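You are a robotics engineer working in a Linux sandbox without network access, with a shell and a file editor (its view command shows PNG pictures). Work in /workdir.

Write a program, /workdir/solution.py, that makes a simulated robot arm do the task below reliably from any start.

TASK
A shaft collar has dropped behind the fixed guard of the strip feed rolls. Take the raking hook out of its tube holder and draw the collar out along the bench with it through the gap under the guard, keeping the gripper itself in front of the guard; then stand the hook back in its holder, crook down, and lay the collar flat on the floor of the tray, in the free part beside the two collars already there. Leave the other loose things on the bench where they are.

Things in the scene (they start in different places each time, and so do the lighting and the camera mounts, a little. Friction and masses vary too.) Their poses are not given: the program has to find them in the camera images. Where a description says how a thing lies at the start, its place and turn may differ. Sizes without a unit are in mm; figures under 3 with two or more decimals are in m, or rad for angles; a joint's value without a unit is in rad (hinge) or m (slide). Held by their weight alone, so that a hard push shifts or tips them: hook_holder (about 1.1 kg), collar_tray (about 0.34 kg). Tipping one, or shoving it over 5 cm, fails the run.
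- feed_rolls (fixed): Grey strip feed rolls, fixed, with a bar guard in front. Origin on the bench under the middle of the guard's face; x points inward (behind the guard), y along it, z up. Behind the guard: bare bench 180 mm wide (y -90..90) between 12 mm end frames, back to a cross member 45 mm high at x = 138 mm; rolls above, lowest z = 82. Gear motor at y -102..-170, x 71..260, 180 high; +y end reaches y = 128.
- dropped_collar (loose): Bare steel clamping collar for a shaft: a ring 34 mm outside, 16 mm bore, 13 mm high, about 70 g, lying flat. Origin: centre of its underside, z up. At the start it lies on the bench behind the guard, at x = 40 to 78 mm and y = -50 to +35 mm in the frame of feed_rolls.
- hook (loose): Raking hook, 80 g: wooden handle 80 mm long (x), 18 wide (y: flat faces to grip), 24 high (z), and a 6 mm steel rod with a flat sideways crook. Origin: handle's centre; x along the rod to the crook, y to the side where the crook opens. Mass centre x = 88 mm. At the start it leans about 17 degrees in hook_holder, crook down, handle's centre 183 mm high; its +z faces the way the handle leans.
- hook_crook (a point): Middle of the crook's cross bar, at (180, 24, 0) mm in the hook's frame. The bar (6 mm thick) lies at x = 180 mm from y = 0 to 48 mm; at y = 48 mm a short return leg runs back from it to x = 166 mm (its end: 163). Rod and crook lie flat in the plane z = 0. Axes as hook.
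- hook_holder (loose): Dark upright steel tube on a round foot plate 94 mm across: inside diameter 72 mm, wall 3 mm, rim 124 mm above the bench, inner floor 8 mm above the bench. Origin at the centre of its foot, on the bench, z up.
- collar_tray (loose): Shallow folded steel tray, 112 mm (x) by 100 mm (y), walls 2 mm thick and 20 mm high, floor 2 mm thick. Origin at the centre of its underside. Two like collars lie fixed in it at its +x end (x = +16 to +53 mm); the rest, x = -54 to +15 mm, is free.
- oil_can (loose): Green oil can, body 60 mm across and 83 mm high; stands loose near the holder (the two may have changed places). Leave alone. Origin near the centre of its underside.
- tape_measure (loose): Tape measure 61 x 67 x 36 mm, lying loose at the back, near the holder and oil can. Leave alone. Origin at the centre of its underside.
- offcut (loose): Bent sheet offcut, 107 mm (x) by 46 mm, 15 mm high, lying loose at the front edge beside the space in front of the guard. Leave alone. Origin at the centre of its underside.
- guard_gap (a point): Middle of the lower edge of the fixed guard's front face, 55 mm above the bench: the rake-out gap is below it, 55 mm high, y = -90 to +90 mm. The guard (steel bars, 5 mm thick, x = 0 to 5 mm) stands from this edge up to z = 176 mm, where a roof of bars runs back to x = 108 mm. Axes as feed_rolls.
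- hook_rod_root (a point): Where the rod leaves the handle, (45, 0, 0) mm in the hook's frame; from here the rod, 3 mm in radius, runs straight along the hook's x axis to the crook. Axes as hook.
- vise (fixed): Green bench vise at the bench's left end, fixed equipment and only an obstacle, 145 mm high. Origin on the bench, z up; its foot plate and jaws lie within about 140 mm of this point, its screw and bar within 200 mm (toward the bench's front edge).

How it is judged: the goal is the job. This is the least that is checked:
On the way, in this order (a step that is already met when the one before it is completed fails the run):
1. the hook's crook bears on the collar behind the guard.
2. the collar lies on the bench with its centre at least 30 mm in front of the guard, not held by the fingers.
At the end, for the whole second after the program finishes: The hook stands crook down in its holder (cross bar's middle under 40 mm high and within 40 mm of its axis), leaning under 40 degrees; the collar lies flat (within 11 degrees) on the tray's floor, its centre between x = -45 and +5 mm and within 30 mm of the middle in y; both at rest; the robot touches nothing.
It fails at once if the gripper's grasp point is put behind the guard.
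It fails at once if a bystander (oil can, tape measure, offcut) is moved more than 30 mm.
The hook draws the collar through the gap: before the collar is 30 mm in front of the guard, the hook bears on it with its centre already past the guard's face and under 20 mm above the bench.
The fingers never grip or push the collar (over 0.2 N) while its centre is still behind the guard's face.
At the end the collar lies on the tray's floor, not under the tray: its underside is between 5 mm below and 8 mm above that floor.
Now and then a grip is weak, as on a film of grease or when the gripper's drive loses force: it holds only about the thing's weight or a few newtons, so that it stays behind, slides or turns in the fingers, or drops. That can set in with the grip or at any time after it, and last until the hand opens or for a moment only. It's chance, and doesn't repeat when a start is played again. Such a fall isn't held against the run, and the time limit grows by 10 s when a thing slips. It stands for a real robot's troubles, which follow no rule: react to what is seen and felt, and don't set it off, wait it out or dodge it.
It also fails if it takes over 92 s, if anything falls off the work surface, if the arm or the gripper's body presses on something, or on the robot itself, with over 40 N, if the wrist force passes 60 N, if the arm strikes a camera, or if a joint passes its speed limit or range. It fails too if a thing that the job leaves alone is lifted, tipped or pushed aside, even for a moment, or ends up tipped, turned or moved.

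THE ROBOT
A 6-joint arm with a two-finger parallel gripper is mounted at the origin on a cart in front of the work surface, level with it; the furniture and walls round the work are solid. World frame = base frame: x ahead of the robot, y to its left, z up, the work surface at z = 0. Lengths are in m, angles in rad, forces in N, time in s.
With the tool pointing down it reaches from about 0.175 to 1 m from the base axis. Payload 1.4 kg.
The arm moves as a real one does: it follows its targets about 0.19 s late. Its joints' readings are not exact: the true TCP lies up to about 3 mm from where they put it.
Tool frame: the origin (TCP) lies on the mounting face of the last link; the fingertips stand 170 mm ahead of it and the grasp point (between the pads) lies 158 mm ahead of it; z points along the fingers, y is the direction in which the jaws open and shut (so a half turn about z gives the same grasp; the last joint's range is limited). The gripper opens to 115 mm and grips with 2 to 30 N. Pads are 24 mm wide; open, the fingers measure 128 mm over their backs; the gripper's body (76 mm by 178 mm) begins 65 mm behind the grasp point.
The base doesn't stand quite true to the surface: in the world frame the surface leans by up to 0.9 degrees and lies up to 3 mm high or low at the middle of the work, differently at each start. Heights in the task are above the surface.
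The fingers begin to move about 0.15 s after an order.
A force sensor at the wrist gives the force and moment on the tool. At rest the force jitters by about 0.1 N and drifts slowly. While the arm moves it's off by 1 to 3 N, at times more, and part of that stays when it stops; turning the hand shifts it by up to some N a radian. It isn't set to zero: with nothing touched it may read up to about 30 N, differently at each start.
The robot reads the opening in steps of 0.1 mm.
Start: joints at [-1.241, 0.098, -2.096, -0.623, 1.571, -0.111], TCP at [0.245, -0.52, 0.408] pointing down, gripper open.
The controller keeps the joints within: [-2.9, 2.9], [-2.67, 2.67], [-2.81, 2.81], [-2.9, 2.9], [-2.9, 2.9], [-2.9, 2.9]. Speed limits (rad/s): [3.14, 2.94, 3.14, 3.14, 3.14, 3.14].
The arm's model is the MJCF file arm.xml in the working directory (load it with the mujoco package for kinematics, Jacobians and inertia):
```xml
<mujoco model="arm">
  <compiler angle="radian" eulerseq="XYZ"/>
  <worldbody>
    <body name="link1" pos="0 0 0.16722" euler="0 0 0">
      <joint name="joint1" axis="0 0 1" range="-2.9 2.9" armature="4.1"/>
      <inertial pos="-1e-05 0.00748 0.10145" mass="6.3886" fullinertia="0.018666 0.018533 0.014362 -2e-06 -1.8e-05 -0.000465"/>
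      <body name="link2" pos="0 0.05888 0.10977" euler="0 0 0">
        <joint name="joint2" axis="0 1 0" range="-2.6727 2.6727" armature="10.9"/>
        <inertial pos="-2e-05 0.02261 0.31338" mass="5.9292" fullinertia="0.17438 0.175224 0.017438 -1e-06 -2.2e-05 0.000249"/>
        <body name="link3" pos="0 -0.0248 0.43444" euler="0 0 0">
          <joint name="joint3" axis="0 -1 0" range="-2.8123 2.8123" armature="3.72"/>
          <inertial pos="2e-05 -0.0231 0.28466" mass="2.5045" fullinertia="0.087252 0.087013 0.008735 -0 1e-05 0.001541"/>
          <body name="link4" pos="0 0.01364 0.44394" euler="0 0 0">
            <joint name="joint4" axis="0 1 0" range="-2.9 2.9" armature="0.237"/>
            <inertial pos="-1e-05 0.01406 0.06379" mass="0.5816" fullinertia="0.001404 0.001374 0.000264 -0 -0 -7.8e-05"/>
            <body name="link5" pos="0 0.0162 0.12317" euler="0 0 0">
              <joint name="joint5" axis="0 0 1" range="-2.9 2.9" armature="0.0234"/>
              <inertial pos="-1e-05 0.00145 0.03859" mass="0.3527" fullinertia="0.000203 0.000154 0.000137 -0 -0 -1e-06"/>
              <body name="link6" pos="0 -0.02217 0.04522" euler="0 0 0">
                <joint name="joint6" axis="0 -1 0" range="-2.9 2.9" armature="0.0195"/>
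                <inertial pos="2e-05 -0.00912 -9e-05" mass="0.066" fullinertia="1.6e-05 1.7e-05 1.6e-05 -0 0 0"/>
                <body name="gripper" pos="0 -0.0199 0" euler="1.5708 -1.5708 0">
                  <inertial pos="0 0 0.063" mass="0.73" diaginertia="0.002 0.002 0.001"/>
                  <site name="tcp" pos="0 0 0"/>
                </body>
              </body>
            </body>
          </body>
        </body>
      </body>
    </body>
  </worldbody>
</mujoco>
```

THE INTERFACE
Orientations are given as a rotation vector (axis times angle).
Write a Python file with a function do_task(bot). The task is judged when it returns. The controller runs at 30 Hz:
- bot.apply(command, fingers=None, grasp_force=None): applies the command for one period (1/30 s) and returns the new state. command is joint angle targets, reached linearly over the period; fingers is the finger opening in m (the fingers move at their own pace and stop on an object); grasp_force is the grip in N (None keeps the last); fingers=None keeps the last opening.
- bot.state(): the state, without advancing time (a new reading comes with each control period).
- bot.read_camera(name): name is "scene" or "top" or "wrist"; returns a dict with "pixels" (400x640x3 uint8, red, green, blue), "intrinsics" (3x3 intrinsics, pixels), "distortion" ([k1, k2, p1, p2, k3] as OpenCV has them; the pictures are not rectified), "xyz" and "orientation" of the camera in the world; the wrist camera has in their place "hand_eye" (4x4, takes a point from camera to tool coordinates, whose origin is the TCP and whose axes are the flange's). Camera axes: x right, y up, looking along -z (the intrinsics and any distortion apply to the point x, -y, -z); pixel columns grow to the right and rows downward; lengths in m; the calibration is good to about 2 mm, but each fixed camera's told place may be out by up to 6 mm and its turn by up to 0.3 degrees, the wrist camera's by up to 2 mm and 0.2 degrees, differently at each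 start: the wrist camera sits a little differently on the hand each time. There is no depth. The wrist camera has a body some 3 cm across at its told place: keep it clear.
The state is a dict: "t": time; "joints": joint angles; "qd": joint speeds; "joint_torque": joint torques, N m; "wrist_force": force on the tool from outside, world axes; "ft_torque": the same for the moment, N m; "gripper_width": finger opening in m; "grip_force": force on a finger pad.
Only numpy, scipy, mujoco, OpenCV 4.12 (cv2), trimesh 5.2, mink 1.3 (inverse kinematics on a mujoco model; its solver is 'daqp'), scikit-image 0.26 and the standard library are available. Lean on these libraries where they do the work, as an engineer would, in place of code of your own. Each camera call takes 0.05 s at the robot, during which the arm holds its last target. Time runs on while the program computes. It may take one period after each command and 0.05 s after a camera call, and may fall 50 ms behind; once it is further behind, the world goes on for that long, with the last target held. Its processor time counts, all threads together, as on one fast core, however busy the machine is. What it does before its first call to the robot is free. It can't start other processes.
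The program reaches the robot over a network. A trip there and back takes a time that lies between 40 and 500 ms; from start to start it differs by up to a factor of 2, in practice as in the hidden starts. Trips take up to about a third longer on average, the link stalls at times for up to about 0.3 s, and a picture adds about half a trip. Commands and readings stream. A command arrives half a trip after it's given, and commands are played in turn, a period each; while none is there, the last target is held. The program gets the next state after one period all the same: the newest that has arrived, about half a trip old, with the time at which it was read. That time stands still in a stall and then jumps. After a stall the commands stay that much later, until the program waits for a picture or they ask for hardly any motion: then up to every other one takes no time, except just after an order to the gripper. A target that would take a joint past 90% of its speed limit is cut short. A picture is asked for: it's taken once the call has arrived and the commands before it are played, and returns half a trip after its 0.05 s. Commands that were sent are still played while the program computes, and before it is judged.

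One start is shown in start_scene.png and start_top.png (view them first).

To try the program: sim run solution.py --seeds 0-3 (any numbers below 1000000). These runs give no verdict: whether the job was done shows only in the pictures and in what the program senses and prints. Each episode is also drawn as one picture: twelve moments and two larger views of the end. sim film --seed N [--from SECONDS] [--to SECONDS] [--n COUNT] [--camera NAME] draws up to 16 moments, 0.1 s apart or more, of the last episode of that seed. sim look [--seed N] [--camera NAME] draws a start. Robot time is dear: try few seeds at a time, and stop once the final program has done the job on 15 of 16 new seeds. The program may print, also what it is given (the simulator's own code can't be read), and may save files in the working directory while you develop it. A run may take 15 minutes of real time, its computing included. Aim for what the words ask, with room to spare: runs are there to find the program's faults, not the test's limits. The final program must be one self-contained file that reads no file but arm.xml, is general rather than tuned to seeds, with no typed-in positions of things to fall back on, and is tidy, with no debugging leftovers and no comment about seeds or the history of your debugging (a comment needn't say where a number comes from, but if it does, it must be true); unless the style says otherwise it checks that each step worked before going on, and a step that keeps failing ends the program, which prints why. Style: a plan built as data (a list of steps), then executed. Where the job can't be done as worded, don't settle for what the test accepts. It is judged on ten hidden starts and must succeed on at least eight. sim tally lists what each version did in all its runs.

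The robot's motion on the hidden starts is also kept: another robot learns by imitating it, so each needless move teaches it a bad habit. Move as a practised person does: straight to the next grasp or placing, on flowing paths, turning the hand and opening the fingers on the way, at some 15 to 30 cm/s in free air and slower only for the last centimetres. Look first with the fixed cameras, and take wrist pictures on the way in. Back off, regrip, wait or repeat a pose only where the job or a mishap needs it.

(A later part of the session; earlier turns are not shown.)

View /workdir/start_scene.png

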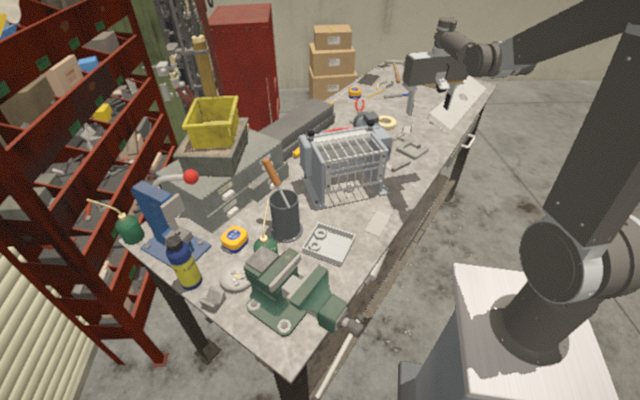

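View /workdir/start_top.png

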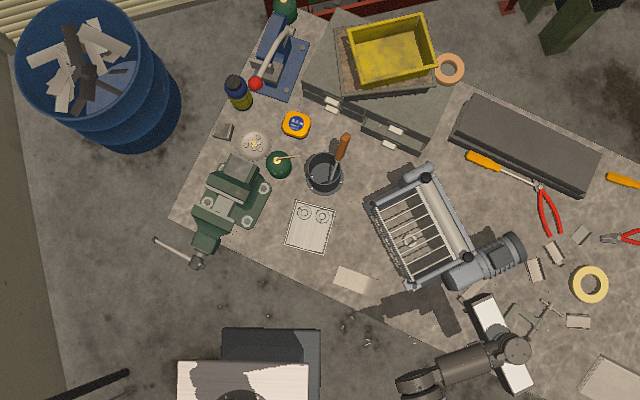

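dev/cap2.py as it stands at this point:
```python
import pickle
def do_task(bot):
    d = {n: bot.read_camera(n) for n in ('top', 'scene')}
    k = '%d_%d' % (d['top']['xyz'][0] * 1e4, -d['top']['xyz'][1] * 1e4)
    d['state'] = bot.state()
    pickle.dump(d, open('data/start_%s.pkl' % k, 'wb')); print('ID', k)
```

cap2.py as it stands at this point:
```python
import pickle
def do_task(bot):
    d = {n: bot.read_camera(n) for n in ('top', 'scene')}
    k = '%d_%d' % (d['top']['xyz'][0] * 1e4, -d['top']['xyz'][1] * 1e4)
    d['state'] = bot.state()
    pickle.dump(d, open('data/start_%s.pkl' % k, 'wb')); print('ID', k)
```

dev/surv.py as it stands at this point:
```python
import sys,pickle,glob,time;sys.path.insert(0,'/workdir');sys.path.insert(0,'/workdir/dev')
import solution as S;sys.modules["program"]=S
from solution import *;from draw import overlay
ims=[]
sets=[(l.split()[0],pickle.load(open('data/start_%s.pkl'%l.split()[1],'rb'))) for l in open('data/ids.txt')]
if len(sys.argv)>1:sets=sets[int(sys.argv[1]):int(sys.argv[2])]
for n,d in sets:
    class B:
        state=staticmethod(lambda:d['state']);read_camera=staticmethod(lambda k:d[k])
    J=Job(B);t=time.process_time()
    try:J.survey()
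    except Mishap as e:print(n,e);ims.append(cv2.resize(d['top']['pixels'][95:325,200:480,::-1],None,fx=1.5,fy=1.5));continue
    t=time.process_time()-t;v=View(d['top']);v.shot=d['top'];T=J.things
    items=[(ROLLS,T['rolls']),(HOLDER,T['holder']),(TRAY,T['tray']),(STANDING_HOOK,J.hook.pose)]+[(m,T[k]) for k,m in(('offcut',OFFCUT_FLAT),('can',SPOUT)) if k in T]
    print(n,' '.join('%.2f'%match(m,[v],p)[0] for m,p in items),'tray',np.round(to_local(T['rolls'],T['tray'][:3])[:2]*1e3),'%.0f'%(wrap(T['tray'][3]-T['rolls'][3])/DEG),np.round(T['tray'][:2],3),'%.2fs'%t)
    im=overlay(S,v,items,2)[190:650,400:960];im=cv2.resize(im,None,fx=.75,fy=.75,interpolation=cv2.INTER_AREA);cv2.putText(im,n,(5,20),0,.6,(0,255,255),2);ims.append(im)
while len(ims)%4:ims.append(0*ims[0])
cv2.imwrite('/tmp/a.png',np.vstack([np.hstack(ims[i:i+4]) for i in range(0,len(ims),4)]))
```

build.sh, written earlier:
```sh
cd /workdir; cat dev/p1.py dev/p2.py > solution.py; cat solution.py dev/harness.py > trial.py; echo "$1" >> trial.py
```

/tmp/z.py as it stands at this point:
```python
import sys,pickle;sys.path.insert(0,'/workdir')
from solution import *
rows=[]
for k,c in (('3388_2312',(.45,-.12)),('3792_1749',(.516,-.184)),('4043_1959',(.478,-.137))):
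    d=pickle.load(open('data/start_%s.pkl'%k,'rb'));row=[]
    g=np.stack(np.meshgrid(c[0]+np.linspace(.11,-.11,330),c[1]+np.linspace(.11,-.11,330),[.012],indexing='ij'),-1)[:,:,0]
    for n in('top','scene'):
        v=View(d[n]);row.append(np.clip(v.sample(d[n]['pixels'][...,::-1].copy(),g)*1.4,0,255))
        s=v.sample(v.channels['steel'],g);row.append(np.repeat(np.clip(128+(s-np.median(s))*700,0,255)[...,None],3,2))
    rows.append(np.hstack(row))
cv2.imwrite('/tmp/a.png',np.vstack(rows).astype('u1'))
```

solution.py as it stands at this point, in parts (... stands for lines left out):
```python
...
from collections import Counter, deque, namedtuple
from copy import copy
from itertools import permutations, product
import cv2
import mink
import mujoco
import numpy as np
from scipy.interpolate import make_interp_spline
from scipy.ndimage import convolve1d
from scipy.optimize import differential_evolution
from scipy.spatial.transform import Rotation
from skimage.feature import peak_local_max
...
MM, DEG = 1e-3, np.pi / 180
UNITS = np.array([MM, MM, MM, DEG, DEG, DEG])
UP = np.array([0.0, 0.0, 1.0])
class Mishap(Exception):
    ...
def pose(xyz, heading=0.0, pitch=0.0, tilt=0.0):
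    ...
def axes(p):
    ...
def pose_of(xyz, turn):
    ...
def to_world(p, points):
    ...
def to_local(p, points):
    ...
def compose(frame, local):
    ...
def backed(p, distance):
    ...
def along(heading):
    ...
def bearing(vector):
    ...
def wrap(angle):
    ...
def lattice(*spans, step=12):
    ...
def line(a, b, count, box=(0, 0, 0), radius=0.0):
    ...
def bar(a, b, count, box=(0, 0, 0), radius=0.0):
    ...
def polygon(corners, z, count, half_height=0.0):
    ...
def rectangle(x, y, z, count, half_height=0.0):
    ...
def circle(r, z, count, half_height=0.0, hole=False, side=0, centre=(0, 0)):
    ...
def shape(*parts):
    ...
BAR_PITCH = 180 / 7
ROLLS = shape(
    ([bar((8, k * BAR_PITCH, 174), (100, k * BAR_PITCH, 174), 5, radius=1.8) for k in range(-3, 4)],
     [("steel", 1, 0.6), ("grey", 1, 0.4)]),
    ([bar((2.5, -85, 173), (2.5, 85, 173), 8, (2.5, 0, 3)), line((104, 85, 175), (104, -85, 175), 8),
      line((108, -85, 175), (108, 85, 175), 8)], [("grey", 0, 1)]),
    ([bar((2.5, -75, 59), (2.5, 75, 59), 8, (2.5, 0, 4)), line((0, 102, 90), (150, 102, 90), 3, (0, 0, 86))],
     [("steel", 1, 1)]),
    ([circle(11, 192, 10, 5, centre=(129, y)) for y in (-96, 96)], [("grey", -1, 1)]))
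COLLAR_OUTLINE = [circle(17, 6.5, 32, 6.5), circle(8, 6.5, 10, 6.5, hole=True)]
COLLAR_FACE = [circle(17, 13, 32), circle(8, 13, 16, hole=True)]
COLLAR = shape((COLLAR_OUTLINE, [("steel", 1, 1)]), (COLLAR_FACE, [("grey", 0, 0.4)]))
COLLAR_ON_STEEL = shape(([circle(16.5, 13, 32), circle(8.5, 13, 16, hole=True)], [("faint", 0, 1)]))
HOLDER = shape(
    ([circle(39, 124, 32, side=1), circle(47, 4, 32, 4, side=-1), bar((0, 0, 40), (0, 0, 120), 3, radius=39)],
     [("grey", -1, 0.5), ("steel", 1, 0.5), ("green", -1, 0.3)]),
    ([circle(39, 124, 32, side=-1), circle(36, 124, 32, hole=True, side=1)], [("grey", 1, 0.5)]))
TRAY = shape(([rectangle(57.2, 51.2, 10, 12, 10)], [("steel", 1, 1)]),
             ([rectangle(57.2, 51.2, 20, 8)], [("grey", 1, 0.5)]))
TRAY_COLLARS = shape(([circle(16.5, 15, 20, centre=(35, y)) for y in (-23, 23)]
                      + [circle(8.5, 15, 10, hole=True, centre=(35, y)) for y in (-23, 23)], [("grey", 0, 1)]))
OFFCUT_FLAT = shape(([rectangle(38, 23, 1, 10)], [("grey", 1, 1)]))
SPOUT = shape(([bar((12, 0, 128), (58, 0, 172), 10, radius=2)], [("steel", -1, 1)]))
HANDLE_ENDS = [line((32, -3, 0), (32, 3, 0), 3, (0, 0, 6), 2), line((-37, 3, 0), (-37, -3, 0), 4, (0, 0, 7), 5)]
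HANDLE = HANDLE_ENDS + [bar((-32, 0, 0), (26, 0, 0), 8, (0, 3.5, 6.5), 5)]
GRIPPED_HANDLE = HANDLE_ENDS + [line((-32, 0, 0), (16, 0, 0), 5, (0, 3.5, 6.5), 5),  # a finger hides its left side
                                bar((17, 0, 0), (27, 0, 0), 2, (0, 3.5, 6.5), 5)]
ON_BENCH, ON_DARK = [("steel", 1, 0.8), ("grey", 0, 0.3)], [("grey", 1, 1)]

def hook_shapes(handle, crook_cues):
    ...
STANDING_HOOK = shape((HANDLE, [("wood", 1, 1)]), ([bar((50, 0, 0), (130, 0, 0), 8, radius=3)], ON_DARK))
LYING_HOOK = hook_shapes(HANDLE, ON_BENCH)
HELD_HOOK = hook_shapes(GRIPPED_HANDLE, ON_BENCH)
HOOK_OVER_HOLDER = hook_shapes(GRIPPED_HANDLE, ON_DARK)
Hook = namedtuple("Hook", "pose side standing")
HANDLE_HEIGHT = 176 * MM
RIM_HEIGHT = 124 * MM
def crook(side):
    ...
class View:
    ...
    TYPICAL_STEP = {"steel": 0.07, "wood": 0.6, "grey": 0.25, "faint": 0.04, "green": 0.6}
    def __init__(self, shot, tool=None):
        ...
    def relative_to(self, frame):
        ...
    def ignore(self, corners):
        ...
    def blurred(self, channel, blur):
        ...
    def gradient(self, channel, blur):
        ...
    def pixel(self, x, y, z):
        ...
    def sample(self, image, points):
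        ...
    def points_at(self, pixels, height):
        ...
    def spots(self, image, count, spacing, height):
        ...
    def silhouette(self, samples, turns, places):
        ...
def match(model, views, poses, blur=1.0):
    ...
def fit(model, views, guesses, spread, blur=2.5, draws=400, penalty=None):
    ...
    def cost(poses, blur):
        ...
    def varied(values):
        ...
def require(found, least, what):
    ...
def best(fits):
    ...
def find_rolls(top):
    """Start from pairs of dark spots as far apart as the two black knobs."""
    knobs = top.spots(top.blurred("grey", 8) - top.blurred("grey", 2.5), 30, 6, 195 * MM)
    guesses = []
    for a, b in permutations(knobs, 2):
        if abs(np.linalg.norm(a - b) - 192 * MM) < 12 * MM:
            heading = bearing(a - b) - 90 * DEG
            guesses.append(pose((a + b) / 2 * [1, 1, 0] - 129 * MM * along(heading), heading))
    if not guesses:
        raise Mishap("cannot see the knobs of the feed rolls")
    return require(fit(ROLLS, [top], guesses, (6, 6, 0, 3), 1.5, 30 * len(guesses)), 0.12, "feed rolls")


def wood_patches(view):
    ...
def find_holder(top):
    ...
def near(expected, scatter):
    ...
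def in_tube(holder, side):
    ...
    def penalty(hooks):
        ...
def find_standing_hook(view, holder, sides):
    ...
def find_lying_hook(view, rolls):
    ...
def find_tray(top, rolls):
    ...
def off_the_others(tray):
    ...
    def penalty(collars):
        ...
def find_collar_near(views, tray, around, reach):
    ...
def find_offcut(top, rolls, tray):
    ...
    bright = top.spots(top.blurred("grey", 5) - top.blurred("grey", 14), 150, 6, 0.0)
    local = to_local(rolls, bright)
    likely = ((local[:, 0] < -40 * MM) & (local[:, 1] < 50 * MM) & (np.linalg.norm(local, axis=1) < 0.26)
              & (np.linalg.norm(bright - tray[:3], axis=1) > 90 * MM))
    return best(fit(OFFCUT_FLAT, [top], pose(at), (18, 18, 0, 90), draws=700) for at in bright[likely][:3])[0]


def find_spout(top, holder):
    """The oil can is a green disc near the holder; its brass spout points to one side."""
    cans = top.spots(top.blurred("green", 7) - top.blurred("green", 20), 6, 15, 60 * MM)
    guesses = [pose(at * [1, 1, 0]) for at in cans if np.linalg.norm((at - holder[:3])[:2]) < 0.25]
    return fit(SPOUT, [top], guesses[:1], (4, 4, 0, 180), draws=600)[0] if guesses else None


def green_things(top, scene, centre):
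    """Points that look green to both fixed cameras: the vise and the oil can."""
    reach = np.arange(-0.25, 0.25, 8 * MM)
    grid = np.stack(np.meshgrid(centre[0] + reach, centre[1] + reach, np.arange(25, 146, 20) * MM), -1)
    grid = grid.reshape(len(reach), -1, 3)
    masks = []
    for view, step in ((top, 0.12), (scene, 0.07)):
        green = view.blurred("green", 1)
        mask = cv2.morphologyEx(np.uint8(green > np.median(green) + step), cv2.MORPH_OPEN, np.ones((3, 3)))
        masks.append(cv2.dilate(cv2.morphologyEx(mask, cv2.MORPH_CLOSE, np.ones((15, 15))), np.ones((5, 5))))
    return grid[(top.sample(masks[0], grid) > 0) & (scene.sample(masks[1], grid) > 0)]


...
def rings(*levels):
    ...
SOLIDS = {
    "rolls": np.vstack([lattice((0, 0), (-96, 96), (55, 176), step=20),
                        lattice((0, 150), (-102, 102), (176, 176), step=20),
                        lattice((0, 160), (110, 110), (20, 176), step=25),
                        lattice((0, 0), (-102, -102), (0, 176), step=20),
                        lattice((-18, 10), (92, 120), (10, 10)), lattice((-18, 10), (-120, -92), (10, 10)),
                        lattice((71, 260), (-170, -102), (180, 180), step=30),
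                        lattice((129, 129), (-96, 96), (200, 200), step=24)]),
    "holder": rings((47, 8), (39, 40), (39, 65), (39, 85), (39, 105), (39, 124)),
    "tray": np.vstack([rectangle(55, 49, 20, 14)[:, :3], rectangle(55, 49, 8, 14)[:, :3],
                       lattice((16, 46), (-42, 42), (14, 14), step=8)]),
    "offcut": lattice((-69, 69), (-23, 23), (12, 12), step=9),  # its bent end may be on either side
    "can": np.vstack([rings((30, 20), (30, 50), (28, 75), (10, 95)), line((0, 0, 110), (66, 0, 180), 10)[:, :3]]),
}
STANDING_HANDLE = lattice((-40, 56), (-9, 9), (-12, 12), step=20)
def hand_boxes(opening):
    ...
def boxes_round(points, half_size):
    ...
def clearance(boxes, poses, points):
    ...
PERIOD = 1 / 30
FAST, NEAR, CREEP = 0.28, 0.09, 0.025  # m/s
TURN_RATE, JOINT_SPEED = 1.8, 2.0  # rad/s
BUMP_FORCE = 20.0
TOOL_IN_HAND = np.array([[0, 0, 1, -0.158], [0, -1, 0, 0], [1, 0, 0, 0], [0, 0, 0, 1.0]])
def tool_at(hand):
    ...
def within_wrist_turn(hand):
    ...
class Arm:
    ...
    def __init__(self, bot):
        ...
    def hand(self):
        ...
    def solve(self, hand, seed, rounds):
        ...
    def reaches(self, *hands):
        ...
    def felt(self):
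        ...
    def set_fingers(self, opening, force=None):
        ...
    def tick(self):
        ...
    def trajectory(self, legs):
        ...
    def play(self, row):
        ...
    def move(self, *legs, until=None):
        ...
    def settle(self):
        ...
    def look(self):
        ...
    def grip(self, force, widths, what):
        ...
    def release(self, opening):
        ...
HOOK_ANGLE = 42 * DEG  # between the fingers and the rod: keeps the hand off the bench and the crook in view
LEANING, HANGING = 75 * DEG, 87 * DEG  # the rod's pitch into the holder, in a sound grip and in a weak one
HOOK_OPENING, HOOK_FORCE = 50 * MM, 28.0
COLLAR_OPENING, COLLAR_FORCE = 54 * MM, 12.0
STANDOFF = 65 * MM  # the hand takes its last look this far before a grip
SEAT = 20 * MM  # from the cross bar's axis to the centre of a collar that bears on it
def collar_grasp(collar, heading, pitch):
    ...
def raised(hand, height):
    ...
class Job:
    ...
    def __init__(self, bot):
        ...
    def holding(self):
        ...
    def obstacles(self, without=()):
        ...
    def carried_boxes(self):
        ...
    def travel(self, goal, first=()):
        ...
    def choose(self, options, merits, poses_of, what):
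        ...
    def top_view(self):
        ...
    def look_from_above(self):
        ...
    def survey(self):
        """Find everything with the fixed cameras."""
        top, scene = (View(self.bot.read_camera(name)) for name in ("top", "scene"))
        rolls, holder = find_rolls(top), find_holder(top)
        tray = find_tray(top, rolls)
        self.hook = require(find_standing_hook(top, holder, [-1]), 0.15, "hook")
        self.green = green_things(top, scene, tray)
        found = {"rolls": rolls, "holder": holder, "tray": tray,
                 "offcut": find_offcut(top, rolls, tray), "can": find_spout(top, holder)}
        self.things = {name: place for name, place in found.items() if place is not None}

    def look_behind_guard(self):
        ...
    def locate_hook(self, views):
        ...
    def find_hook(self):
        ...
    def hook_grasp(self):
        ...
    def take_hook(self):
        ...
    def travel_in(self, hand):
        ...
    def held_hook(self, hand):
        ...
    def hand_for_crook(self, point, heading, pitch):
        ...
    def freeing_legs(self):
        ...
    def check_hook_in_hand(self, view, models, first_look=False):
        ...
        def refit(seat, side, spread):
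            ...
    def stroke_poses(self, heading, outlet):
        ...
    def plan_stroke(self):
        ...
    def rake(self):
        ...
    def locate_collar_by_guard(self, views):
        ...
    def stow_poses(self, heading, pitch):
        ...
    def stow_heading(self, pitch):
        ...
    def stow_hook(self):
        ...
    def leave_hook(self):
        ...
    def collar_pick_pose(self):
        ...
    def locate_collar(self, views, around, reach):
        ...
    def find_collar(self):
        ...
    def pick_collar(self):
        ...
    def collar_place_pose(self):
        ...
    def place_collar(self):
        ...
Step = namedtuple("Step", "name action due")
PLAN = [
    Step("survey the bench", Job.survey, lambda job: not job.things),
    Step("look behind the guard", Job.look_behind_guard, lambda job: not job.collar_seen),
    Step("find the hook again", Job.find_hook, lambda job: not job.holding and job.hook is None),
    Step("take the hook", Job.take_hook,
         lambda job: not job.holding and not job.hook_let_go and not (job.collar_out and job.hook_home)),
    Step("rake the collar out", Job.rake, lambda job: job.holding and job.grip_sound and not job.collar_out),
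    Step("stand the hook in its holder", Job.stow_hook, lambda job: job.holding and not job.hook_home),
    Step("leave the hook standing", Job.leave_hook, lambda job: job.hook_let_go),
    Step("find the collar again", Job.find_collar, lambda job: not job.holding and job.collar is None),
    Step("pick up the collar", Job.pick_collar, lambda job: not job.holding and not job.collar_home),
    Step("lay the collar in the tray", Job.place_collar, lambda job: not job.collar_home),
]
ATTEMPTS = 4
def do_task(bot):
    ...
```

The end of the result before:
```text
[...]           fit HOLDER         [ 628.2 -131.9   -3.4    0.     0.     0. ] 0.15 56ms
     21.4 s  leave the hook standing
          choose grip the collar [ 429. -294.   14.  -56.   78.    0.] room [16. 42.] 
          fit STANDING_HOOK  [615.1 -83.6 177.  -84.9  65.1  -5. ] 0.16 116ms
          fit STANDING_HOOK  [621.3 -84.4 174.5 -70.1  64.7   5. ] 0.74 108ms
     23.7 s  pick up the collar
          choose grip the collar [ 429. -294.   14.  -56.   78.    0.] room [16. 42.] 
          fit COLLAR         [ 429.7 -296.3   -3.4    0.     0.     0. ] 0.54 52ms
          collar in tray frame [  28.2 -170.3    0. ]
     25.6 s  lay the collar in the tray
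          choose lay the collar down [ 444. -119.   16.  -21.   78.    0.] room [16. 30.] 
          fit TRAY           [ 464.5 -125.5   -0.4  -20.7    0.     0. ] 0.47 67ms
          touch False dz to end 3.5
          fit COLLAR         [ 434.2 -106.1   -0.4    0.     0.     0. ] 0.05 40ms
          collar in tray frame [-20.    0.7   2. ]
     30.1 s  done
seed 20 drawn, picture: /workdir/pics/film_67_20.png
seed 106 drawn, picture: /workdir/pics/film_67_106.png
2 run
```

```bash
cd /workdir && sim run cap2.py --seeds 23-42 2>&1 | grep -E "^seed.*ran|ID" | paste - - | awk '{print $2,$NF}' >> data/ids.txt; python dev/surv.py 16 36
```

View /tmp/a.png

```text
23: 0.47 0.24 0.63 0.72 0.49 0.33 tray [-199.  107.] 66 [ 0.483 -0.13 ] 0.83s
24: 0.15 0.20 0.59 0.63 0.15 0.84 tray [-191.  330.] 32 [ 0.469 -0.161] 0.65s
25: 0.51 0.22 0.59 0.70 0.35 0.77 tray [-180.  143.] 41 [ 0.503 -0.195] 0.84s
26: 0.46 0.21 0.58 0.62 0.58 0.33 tray [-229.  181.] 56 [ 0.475 -0.128] 0.86s
27: 0.51 0.22 0.62 0.73 0.51 0.13 tray [-236.  142.] 25 [ 0.492 -0.129] 0.74s
28: 0.51 0.23 0.58 0.74 0.54 0.19 tray [-161.  131.] 28 [ 0.521 -0.15 ] 0.73s
29: 0.46 0.20 0.72 0.72 0.54 0.14 tray [-209.  107.] 45 [ 0.497 -0.135] 0.88s
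30: 0.42 0.20 0.58 0.69 0.46 0.57 tray [-137.  133.] 34 [ 0.501 -0.206] 0.74s
31: 0.43 0.24 0.64 0.73 0.53 0.37 tray [-133.  121.] 47 [ 0.5   -0.199] 0.75s
32: 0.46 0.21 0.50 0.66 0.53 0.79 tray [-101.  129.] 56 [ 0.517 -0.171] 0.69s
33: 0.49 0.20 0.55 0.64 0.32 0.52 tray [-151.   62.] 63 [ 0.449 -0.186] 0.85s
34: 0.51 0.19 0.60 0.66 0.51 0.84 tray [-116.  123.] 27 [ 0.476 -0.196] 0.71s
35: 0.45 0.19 0.52 0.59 0.49 0.77 tray [-199.  225.] 48 [ 0.515 -0.14 ] 0.73s
36: 0.53 0.20 0.64 0.64 0.49 0.74 tray [-187.  146.] 44 [ 0.499 -0.145] 0.69s
37: 0.48 0.21 0.54 0.60 0.42 0.46 tray [-168.  176.] 48 [ 0.509 -0.174] 0.86s
38: 0.45 0.17 0.55 0.62 0.47 0.82 tray [-231.  187.] 20 [ 0.493 -0.119] 0.77s
39: 0.47 0.21 0.67 0.69 0.50 0.82 tray [-160.  137.] 55 [ 0.507 -0.154] 0.73s
40: 0.46 0.20 0.51 0.64 0.51 0.38 tray [-169.   65.] 41 [ 0.455 -0.144] 0.81s
41: 0.48 0.18 0.59 0.68 0.53 tray [-197.  106.] 53 [ 0.451 -0.143] 1.13s
42: 0.51 0.20 0.57 0.65 0.49 0.82 tray [-195.  133.] 48 [ 0.452 -0.185] 0.82s
```

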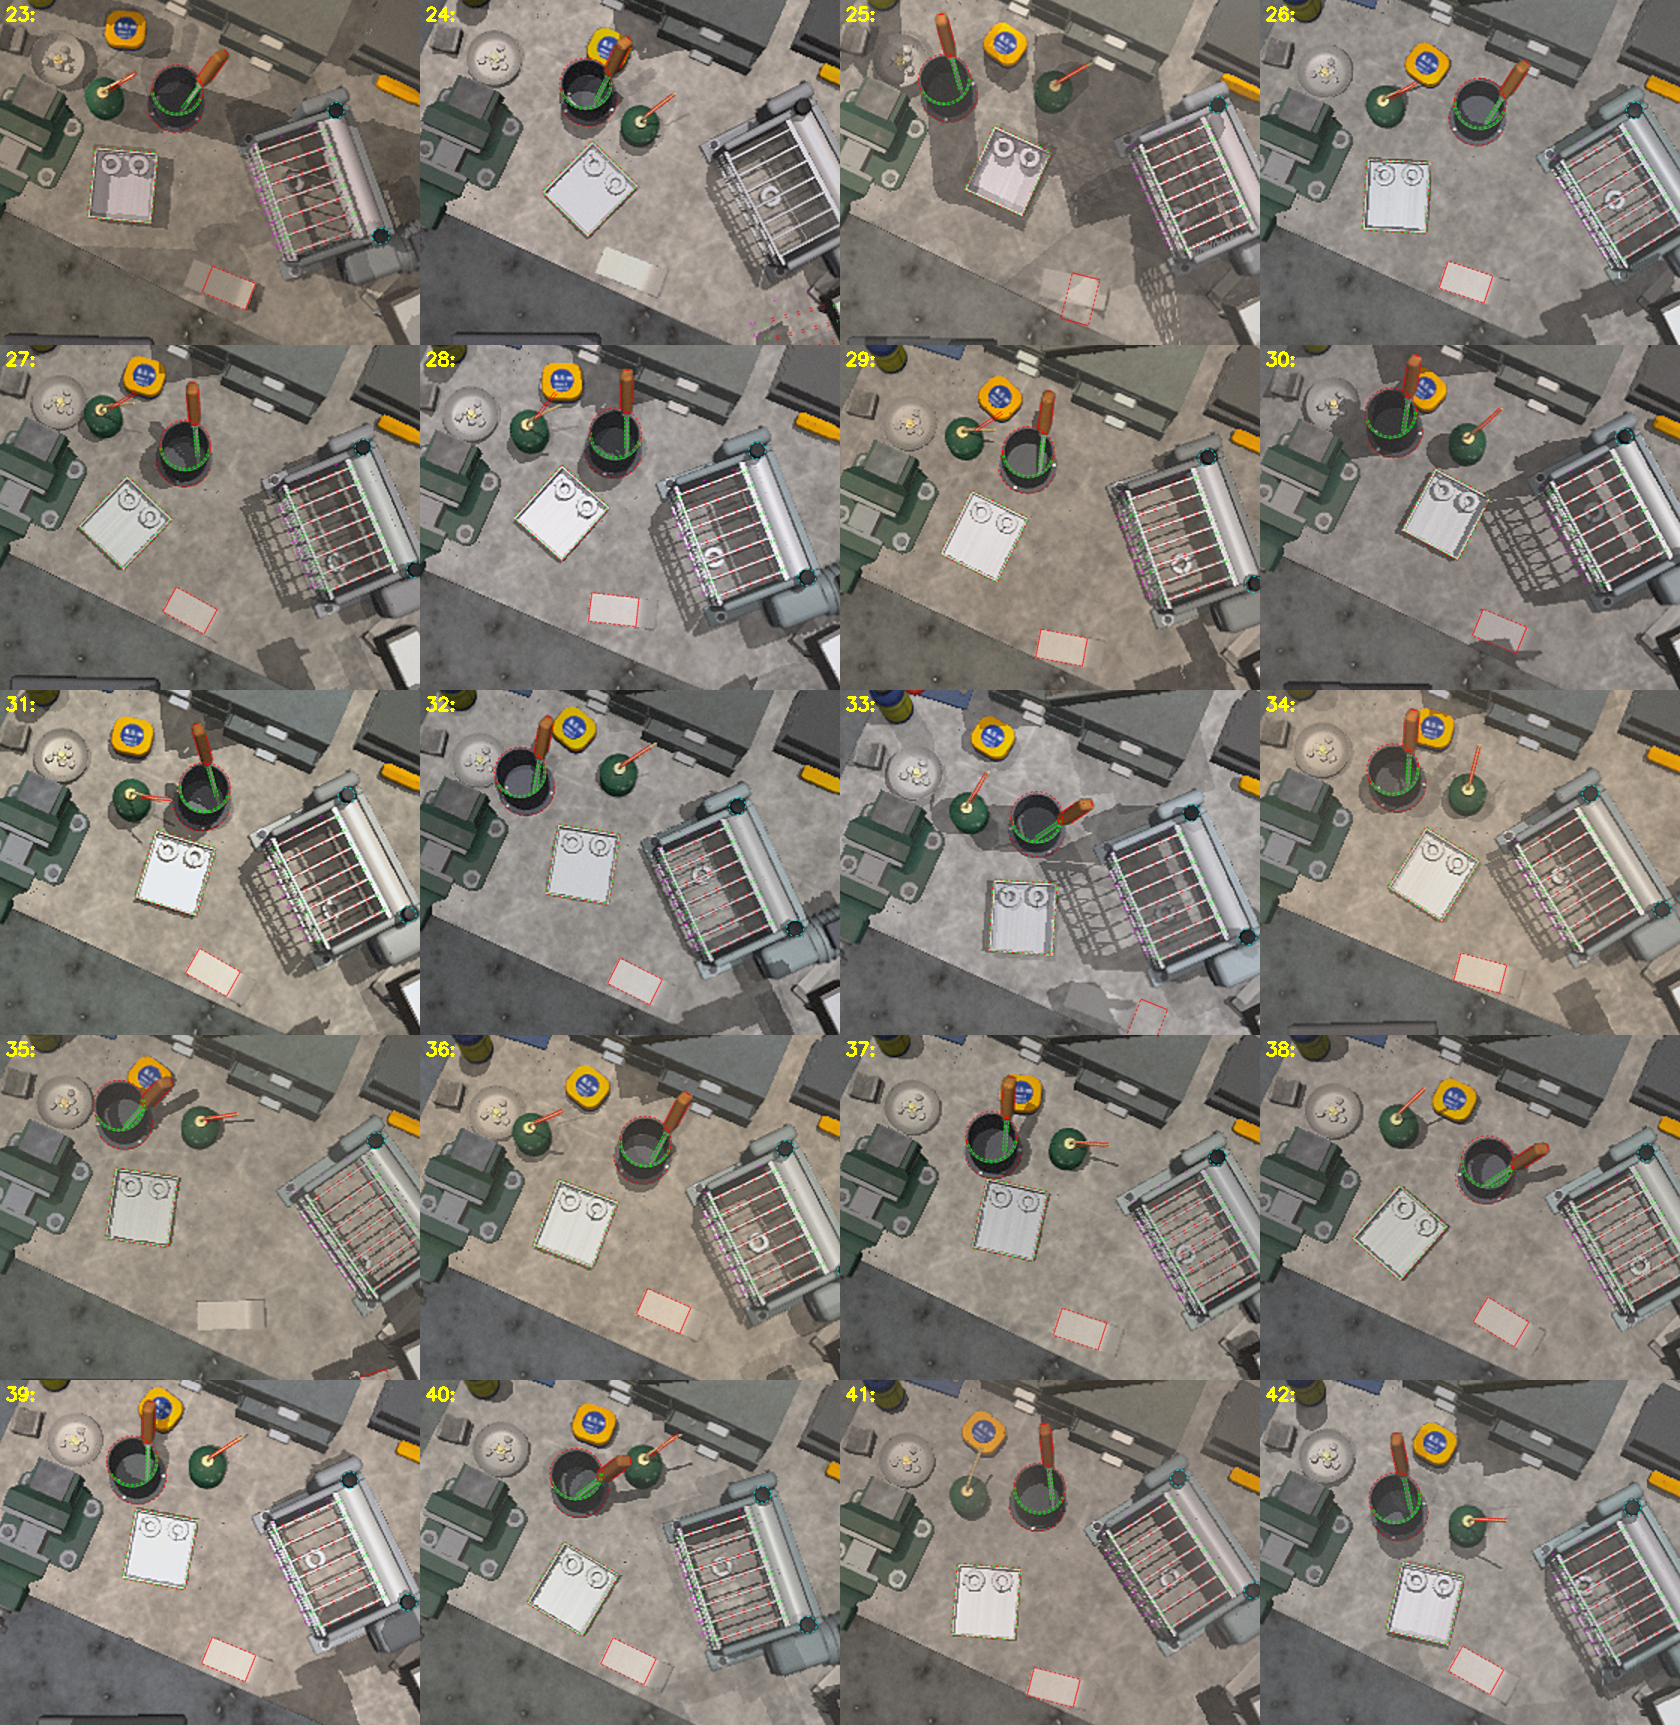

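```bash
cd /workdir && cat > /tmp/z.py <<'EOF'
import sys,pickle;sys.path.insert(0,'/workdir')
from solution import *
ids=dict(l.split() for l in open('data/ids.txt'))
rows=[]
for k in ('24:','25:','33:','35:','41:'):
    d=pickle.load(open('data/start_%s.pkl'%ids[k],'rb'));v=View(d['top']);C=np.s_[120:340,240:520]
    im=d['top']['pixels'][...,::-1].copy()
    for r,c in peak_local_max(v.blurred("grey", 8) - v.blurred("grey", 2.5),6,num_peaks=30):cv2.circle(im,(int(c),int(r)),2,(0,0,255))
    row=[im[C]]
    for ch,g in(('steel',1500),('green',2500)):
        s=v.blurred(ch,1)[C];row.append(np.repeat(np.clip(128+(s-np.median(s))*g,0,255)[...,None],3,2))
    row.append(d['scene']['pixels'][130:350,190:470,::-1])
    rows.append(np.hstack(row))
cv2.imwrite('/tmp/a.png',cv2.resize(np.vstack(rows).astype('u1'),None,fx=1.5,fy=1.5,interpolation=cv2.INTER_CUBIC))
EOF
python /tmp/z.py
```

View /tmp/a.png

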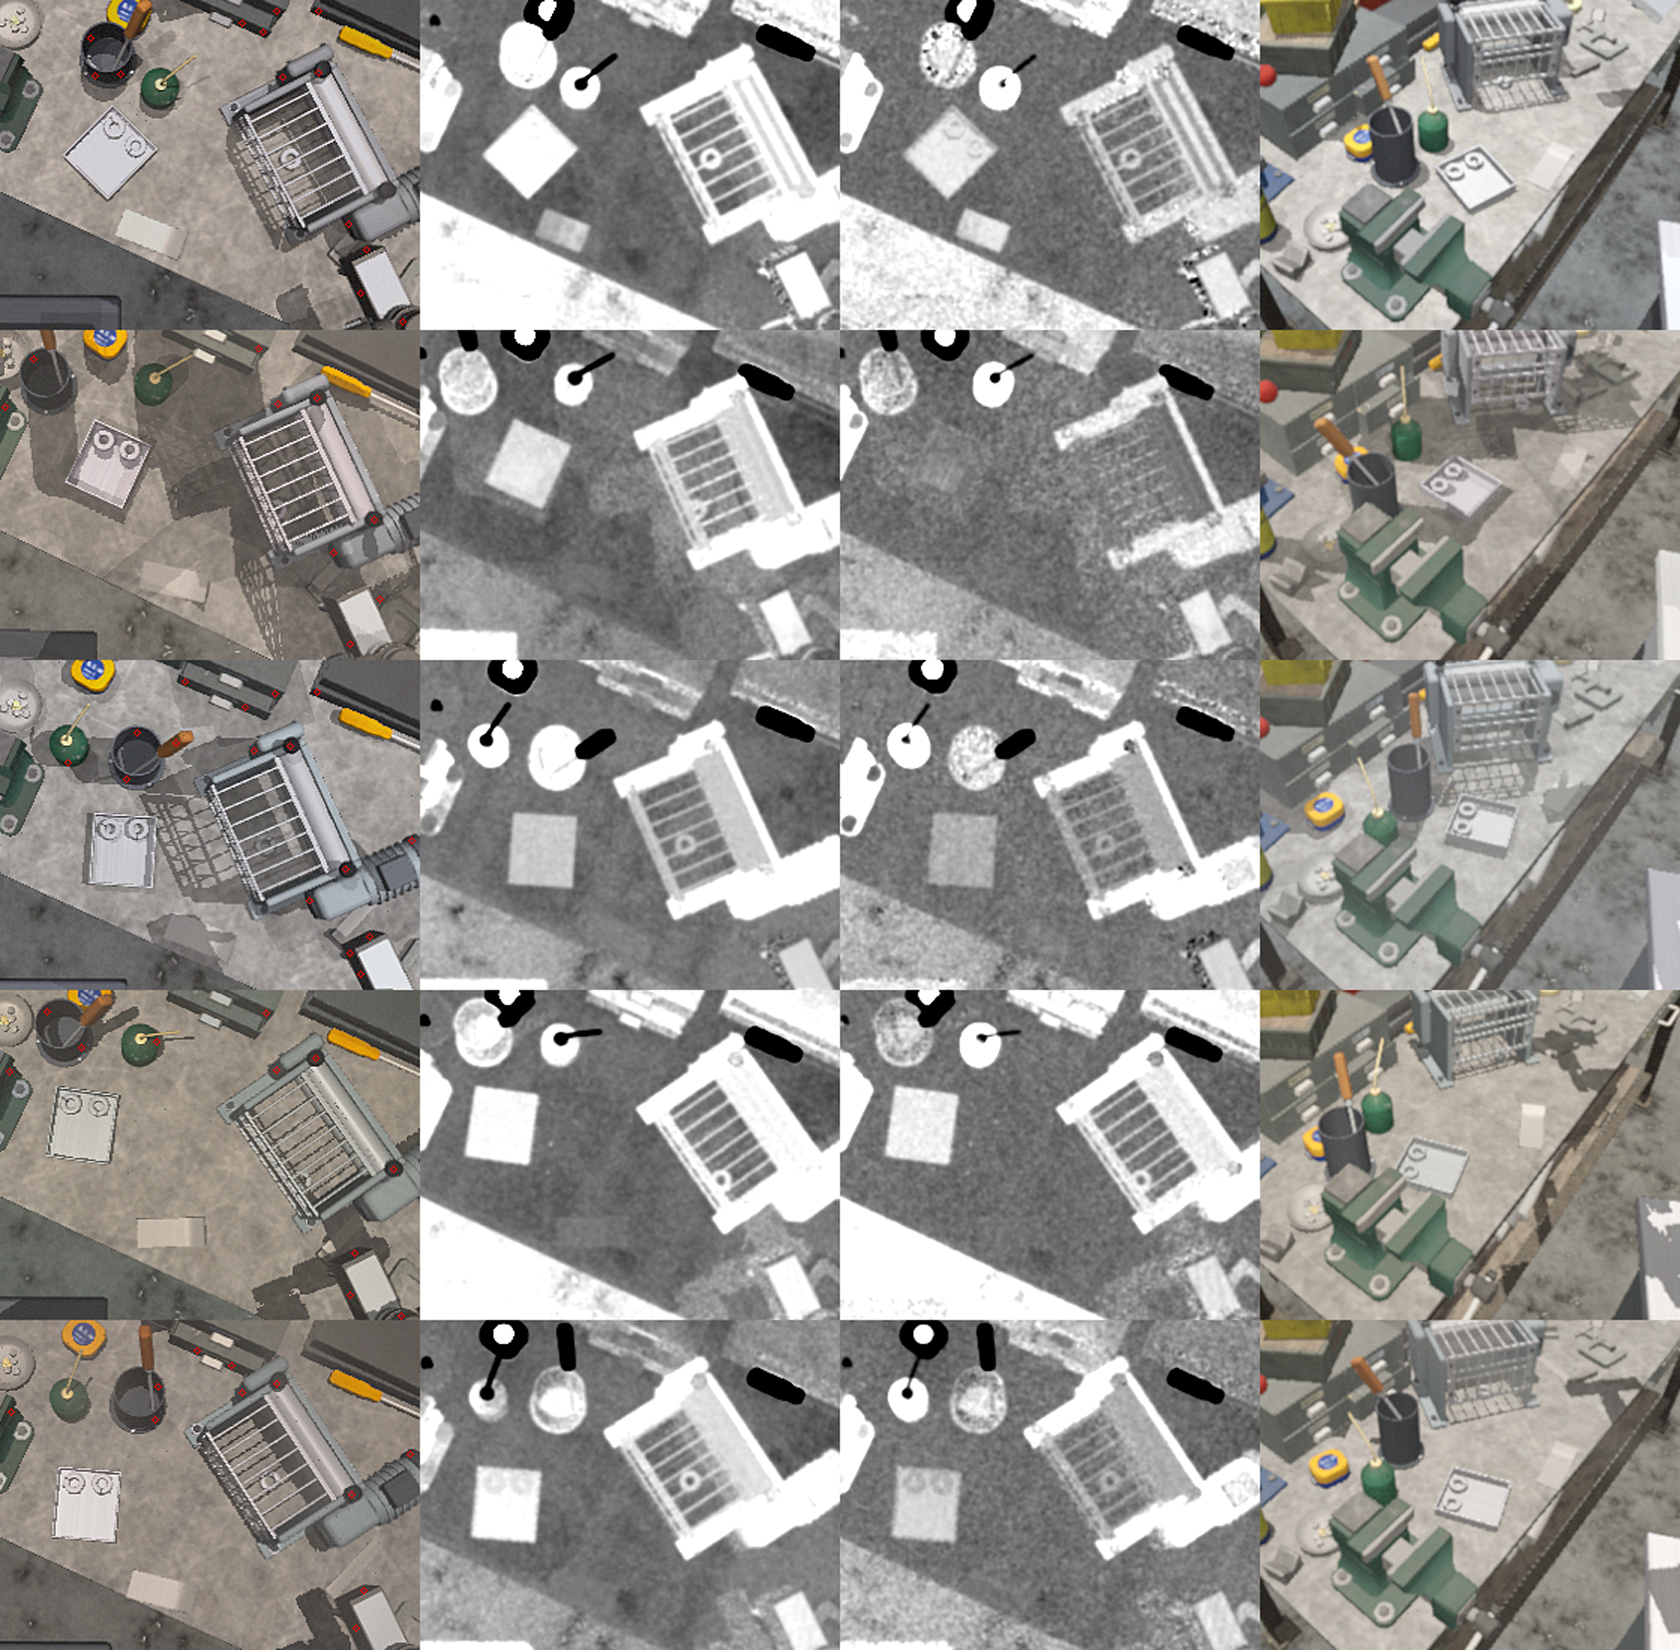

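```bash
cd /workdir && python - <<'EOF'
exec(open('dev/e.py').read())
rep(P1, 'top.blurred("grey", 2.5), 30, 6, 195 * MM)', 'top.blurred("grey", 2.5), 90, 6, 195 * MM)')
rep(P1, '''    return require(fit(ROLLS, [top], guesses, (6, 6, 0, 3), 1.5, 30 * len(guesses)), 0.12, "feed rolls")''',
'''    likely = np.array(guesses)[np.argsort(match(ROLLS, [top], guesses, 1.5))[-25:]]
    return require(fit(ROLLS, [top], likely, (6, 6, 0, 3), 1.5, 800), 0.25, "feed rolls")''')
rep(P1, '''SPOUT = shape(([bar((12, 0, 128), (58, 0, 172), 10, radius=2)], [("steel", -1, 1)]))''',
'''OIL_CAN = shape(([bar((12, 0, 128), (58, 0, 172), 10, radius=2)], [("steel", -1, 1)]),
                ([circle(30, 38, 24, 34)], [("green", 1, 1)]))''')
between(P1, "def find_spout", "def green_things", '''def find_oil_can(top, holder):
    """The oil can is a green disc near the holder; its brass spout points to one side."""
    cans = top.spots(top.blurred("green", 7) - top.blurred("green", 20), 25, 15, 60 * MM)
    guesses = [pose(at * [1, 1, 0]) for at in cans if 60 * MM < np.linalg.norm((at - holder[:3])[:2]) < 0.25]
    return best(fit(OIL_CAN, [top], guess, (10, 10, 0, 180), draws=1200) for guess in guesses[:3])[0]


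''')
rep(P2, "find_spout(", "find_oil_can(")
EOF
sed -i 's/SPOUT/OIL_CAN/' dev/surv.py; sh dev/build.sh ""
cat > /tmp/t.py <<'EOF'
import sys,pickle,glob,time;sys.path.insert(0,'/workdir')
import solution as S;sys.modules["program"]=S
from solution import *
sets=[(l.split()[0],pickle.load(open('data/start_%s.pkl'%l.split()[1],'rb'))) for l in open('data/ids.txt')]
for n,d in sets:
    top,sc=View(d['top']),View(d['scene']);t=time.process_time();rolls=find_rolls(top);t=time.process_time()-t;tray=find_tray(top,rolls);o=find_offcut(top,rolls,tray);h=find_holder(top);c=find_oil_can(top,h)
    P=to_local(rolls,to_world(o,lattice((-38,69),(-23,23),(0,0))*[1 if np.cos(o[3]-rolls[3])>0 else -1,1,1]))*1e3
    T=to_local(rolls,to_world(tray,SOLIDS['tray']))*1e3
    print(n,'rolls %.2f %.2fs'%(match(ROLLS,[top],rolls)[0],t),'can %.2f'%match(OIL_CAN,[top],c)[0],'off %.2f'%match(OFFCUT_FLAT,[top],o)[0],np.round(to_local(rolls,o[:3])[:2]*1e3),'%.0f'%(wrap(2*(o[3]-rolls[3]))/2/DEG),
     'to(-85,y)',[int(np.hypot(P[:,0]+85,P[:,1]-y).min()) for y in(-20,0,20,40)],'tray',[int(np.hypot(T[:,0]+85,T[:,1]-y).min()) for y in(0,20,40)])
EOF
python /tmp/t.py
```

```text
106: rolls 0.48 0.17s can 0.61 off 0.42 [-140.  -62.] -53 to(-85,y) [45, 57, 70, 82] tray [125, 109, 92]
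8: rolls 0.53 0.15s can 0.67 off 0.48 [-133.  -45.] -57 to(-85,y) [31, 41, 52, 63] tray [88, 69, 49]
9: rolls 0.50 0.13s can 0.63 off 0.45 [-150.  -64.] -69 to(-85,y) [53, 60, 69, 83] tray [90, 74, 60]
10: rolls 0.52 0.13s can 0.45 off 0.57 [-102.  -71.] -32 to(-85,y) [28, 45, 63, 80] tray [102, 88, 74]
11: rolls 0.46 0.13s can 0.58 off 0.47 [-68. -67.] -45 to(-85,y) [7, 24, 44, 64] tray [119, 104, 89]
12: rolls 0.48 0.14s can 0.64 off 0.58 [-123.  -47.] -39 to(-85,y) [22, 37, 52, 68] tray [91, 73, 55]
13: rolls 0.47 0.14s can 0.59 off 0.61 [-175.  -55.] -24 to(-85,y) [45, 63, 82, 100] tray [110, 98, 86]
14: rolls 0.52 0.14s can 0.48 off 0.46 [-127.  -34.] -43 to(-85,y) [16, 31, 45, 60] tray [116, 101, 86]
15: rolls 0.41 0.14s can 0.55 off 0.54 [-120.  -78.] -37 to(-85,y) [44, 60, 76, 92] tray [63, 49, 39]
16: rolls 0.50 0.13s can 0.52 off 0.50 [-124. -111.] -53 to(-85,y) [64, 79, 97, 115] tray [98, 80, 64]
17: rolls 0.47 0.13s can 0.57 off 0.47 [-123.  -59.] -47 to(-85,y) [31, 45, 58, 72] tray [95, 85, 75]
18: rolls 0.46 0.13s can 0.60 off 0.54 [-132.  -78.] -35 to(-85,y) [51, 67, 84, 100] tray [48, 39, 30]
19: rolls 0.48 0.12s can 0.58 off 0.59 [-144. -108.] -43 to(-85,y) [81, 96, 111, 127] tray [69, 59, 49]
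20: rolls 0.49 0.13s can 0.62 off 0.43 [-81. -63.] -62 to(-85,y) [5, 20, 39, 59] tray [81, 61, 41]
21: rolls 0.42 0.12s can 0.57 off 0.47 [-124.  -91.] -22 to(-85,y) [57, 76, 95, 113] tray [88, 74, 63]
22: rolls 0.52 0.13s can 0.65 off 0.50 [-141.    0.] -60 to(-85,y) [15, 25, 34, 45] tray [107, 92, 78]
23: rolls 0.47 0.12s can 0.63 off 0.49 [ -89. -105.] -41 to(-85,y) [46, 65, 85, 104] tray [99, 91, 82]
24: rolls 0.51 0.13s can 0.62 off 0.50 [-200.    6.] -49 to(-85,y) [53, 61, 73, 86] tray [120, 101, 83]
25: rolls 0.51 0.13s can 0.54 off 0.35 [-156.  -94.] 52 to(-85,y) [33, 48, 64, 80] tray [121, 106, 91]
26: rolls 0.46 0.13s can 0.59 off 0.58 [-203.    6.] -49 to(-85,y) [56, 63, 75, 88] tray [172, 160, 149]
27: rolls 0.51 0.12s can 0.60 off 0.51 [-191.  -30.] -51 to(-85,y) [65, 77, 90, 103] tray [145, 129, 114]
28: rolls 0.51 0.12s can 0.61 off 0.54 [-136.  -43.] -27 to(-85,y) [20, 38, 56, 73] tray [102, 84, 67]
29: rolls 0.53 0.13s can 0.57 off 0.54 [-154. -102.] -30 to(-85,y) [82, 99, 117, 134] tray [117, 103, 89]
30: rolls 0.42 0.13s can 0.58 off 0.46 [-150.  -74.] -50 to(-85,y) [61, 74, 87, 100] tray [90, 73, 57]
31: rolls 0.43 0.13s can 0.60 off 0.53 [-149.  -50.] -56 to(-85,y) [46, 58, 69, 80] tray [68, 54, 41]
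32: rolls 0.46 0.13s can 0.63 off 0.53 [-103.  -79.] -51 to(-85,y) [28, 42, 60, 78] tray [57, 38, 18]
33: rolls 0.49 0.12s can 0.66 off 0.32 [ -40. -177.] 44 to(-85,y) [121, 137, 154, 171] tray [38, 29, 20]
34: rolls 0.51 0.13s can 0.55 off 0.51 [-134.  -51.] -46 to(-85,y) [33, 47, 61, 75] tray [74, 56, 38]
35: rolls 0.45 0.14s can 0.55 off 0.49 [ -53. -242.] 73 to(-85,y) [152, 171, 191, 211] tray [189, 174, 159]
36: rolls 0.53 0.14s can 0.58 off 0.49 [-119.  -42.] -50 to(-85,y) [17, 30, 43, 56] tray [127, 112, 98]
37: rolls 0.48 0.13s can 0.65 off 0.42 [-156.  -34.] -48 to(-85,y) [38, 52, 65, 79] tray [132, 117, 103]
38: rolls 0.45 0.14s can 0.54 off 0.47 [-159.  -16.] -60 to(-85,y) [39, 48, 58, 68] tray [178, 160, 143]
39: rolls 0.47 0.13s can 0.66 off 0.50 [-131.  -70.] -47 to(-85,y) [45, 58, 72, 86] tray [92, 79, 68]
40: rolls 0.46 0.11s can 0.52 off 0.51 [-120.  -72.] -43 to(-85,y) [39, 53, 67, 83] tray [54, 39, 24]
41: rolls 0.48 0.14s can 0.38 off 0.53 [-179.  -68.] -47 to(-85,y) [78, 91, 105, 118] tray [104, 92, 80]
42: rolls 0.51 0.15s can 0.56 off 0.49 [-175.   -0.] -58 to(-85,y) [43, 53, 64, 74] tray [122, 108, 95]
```

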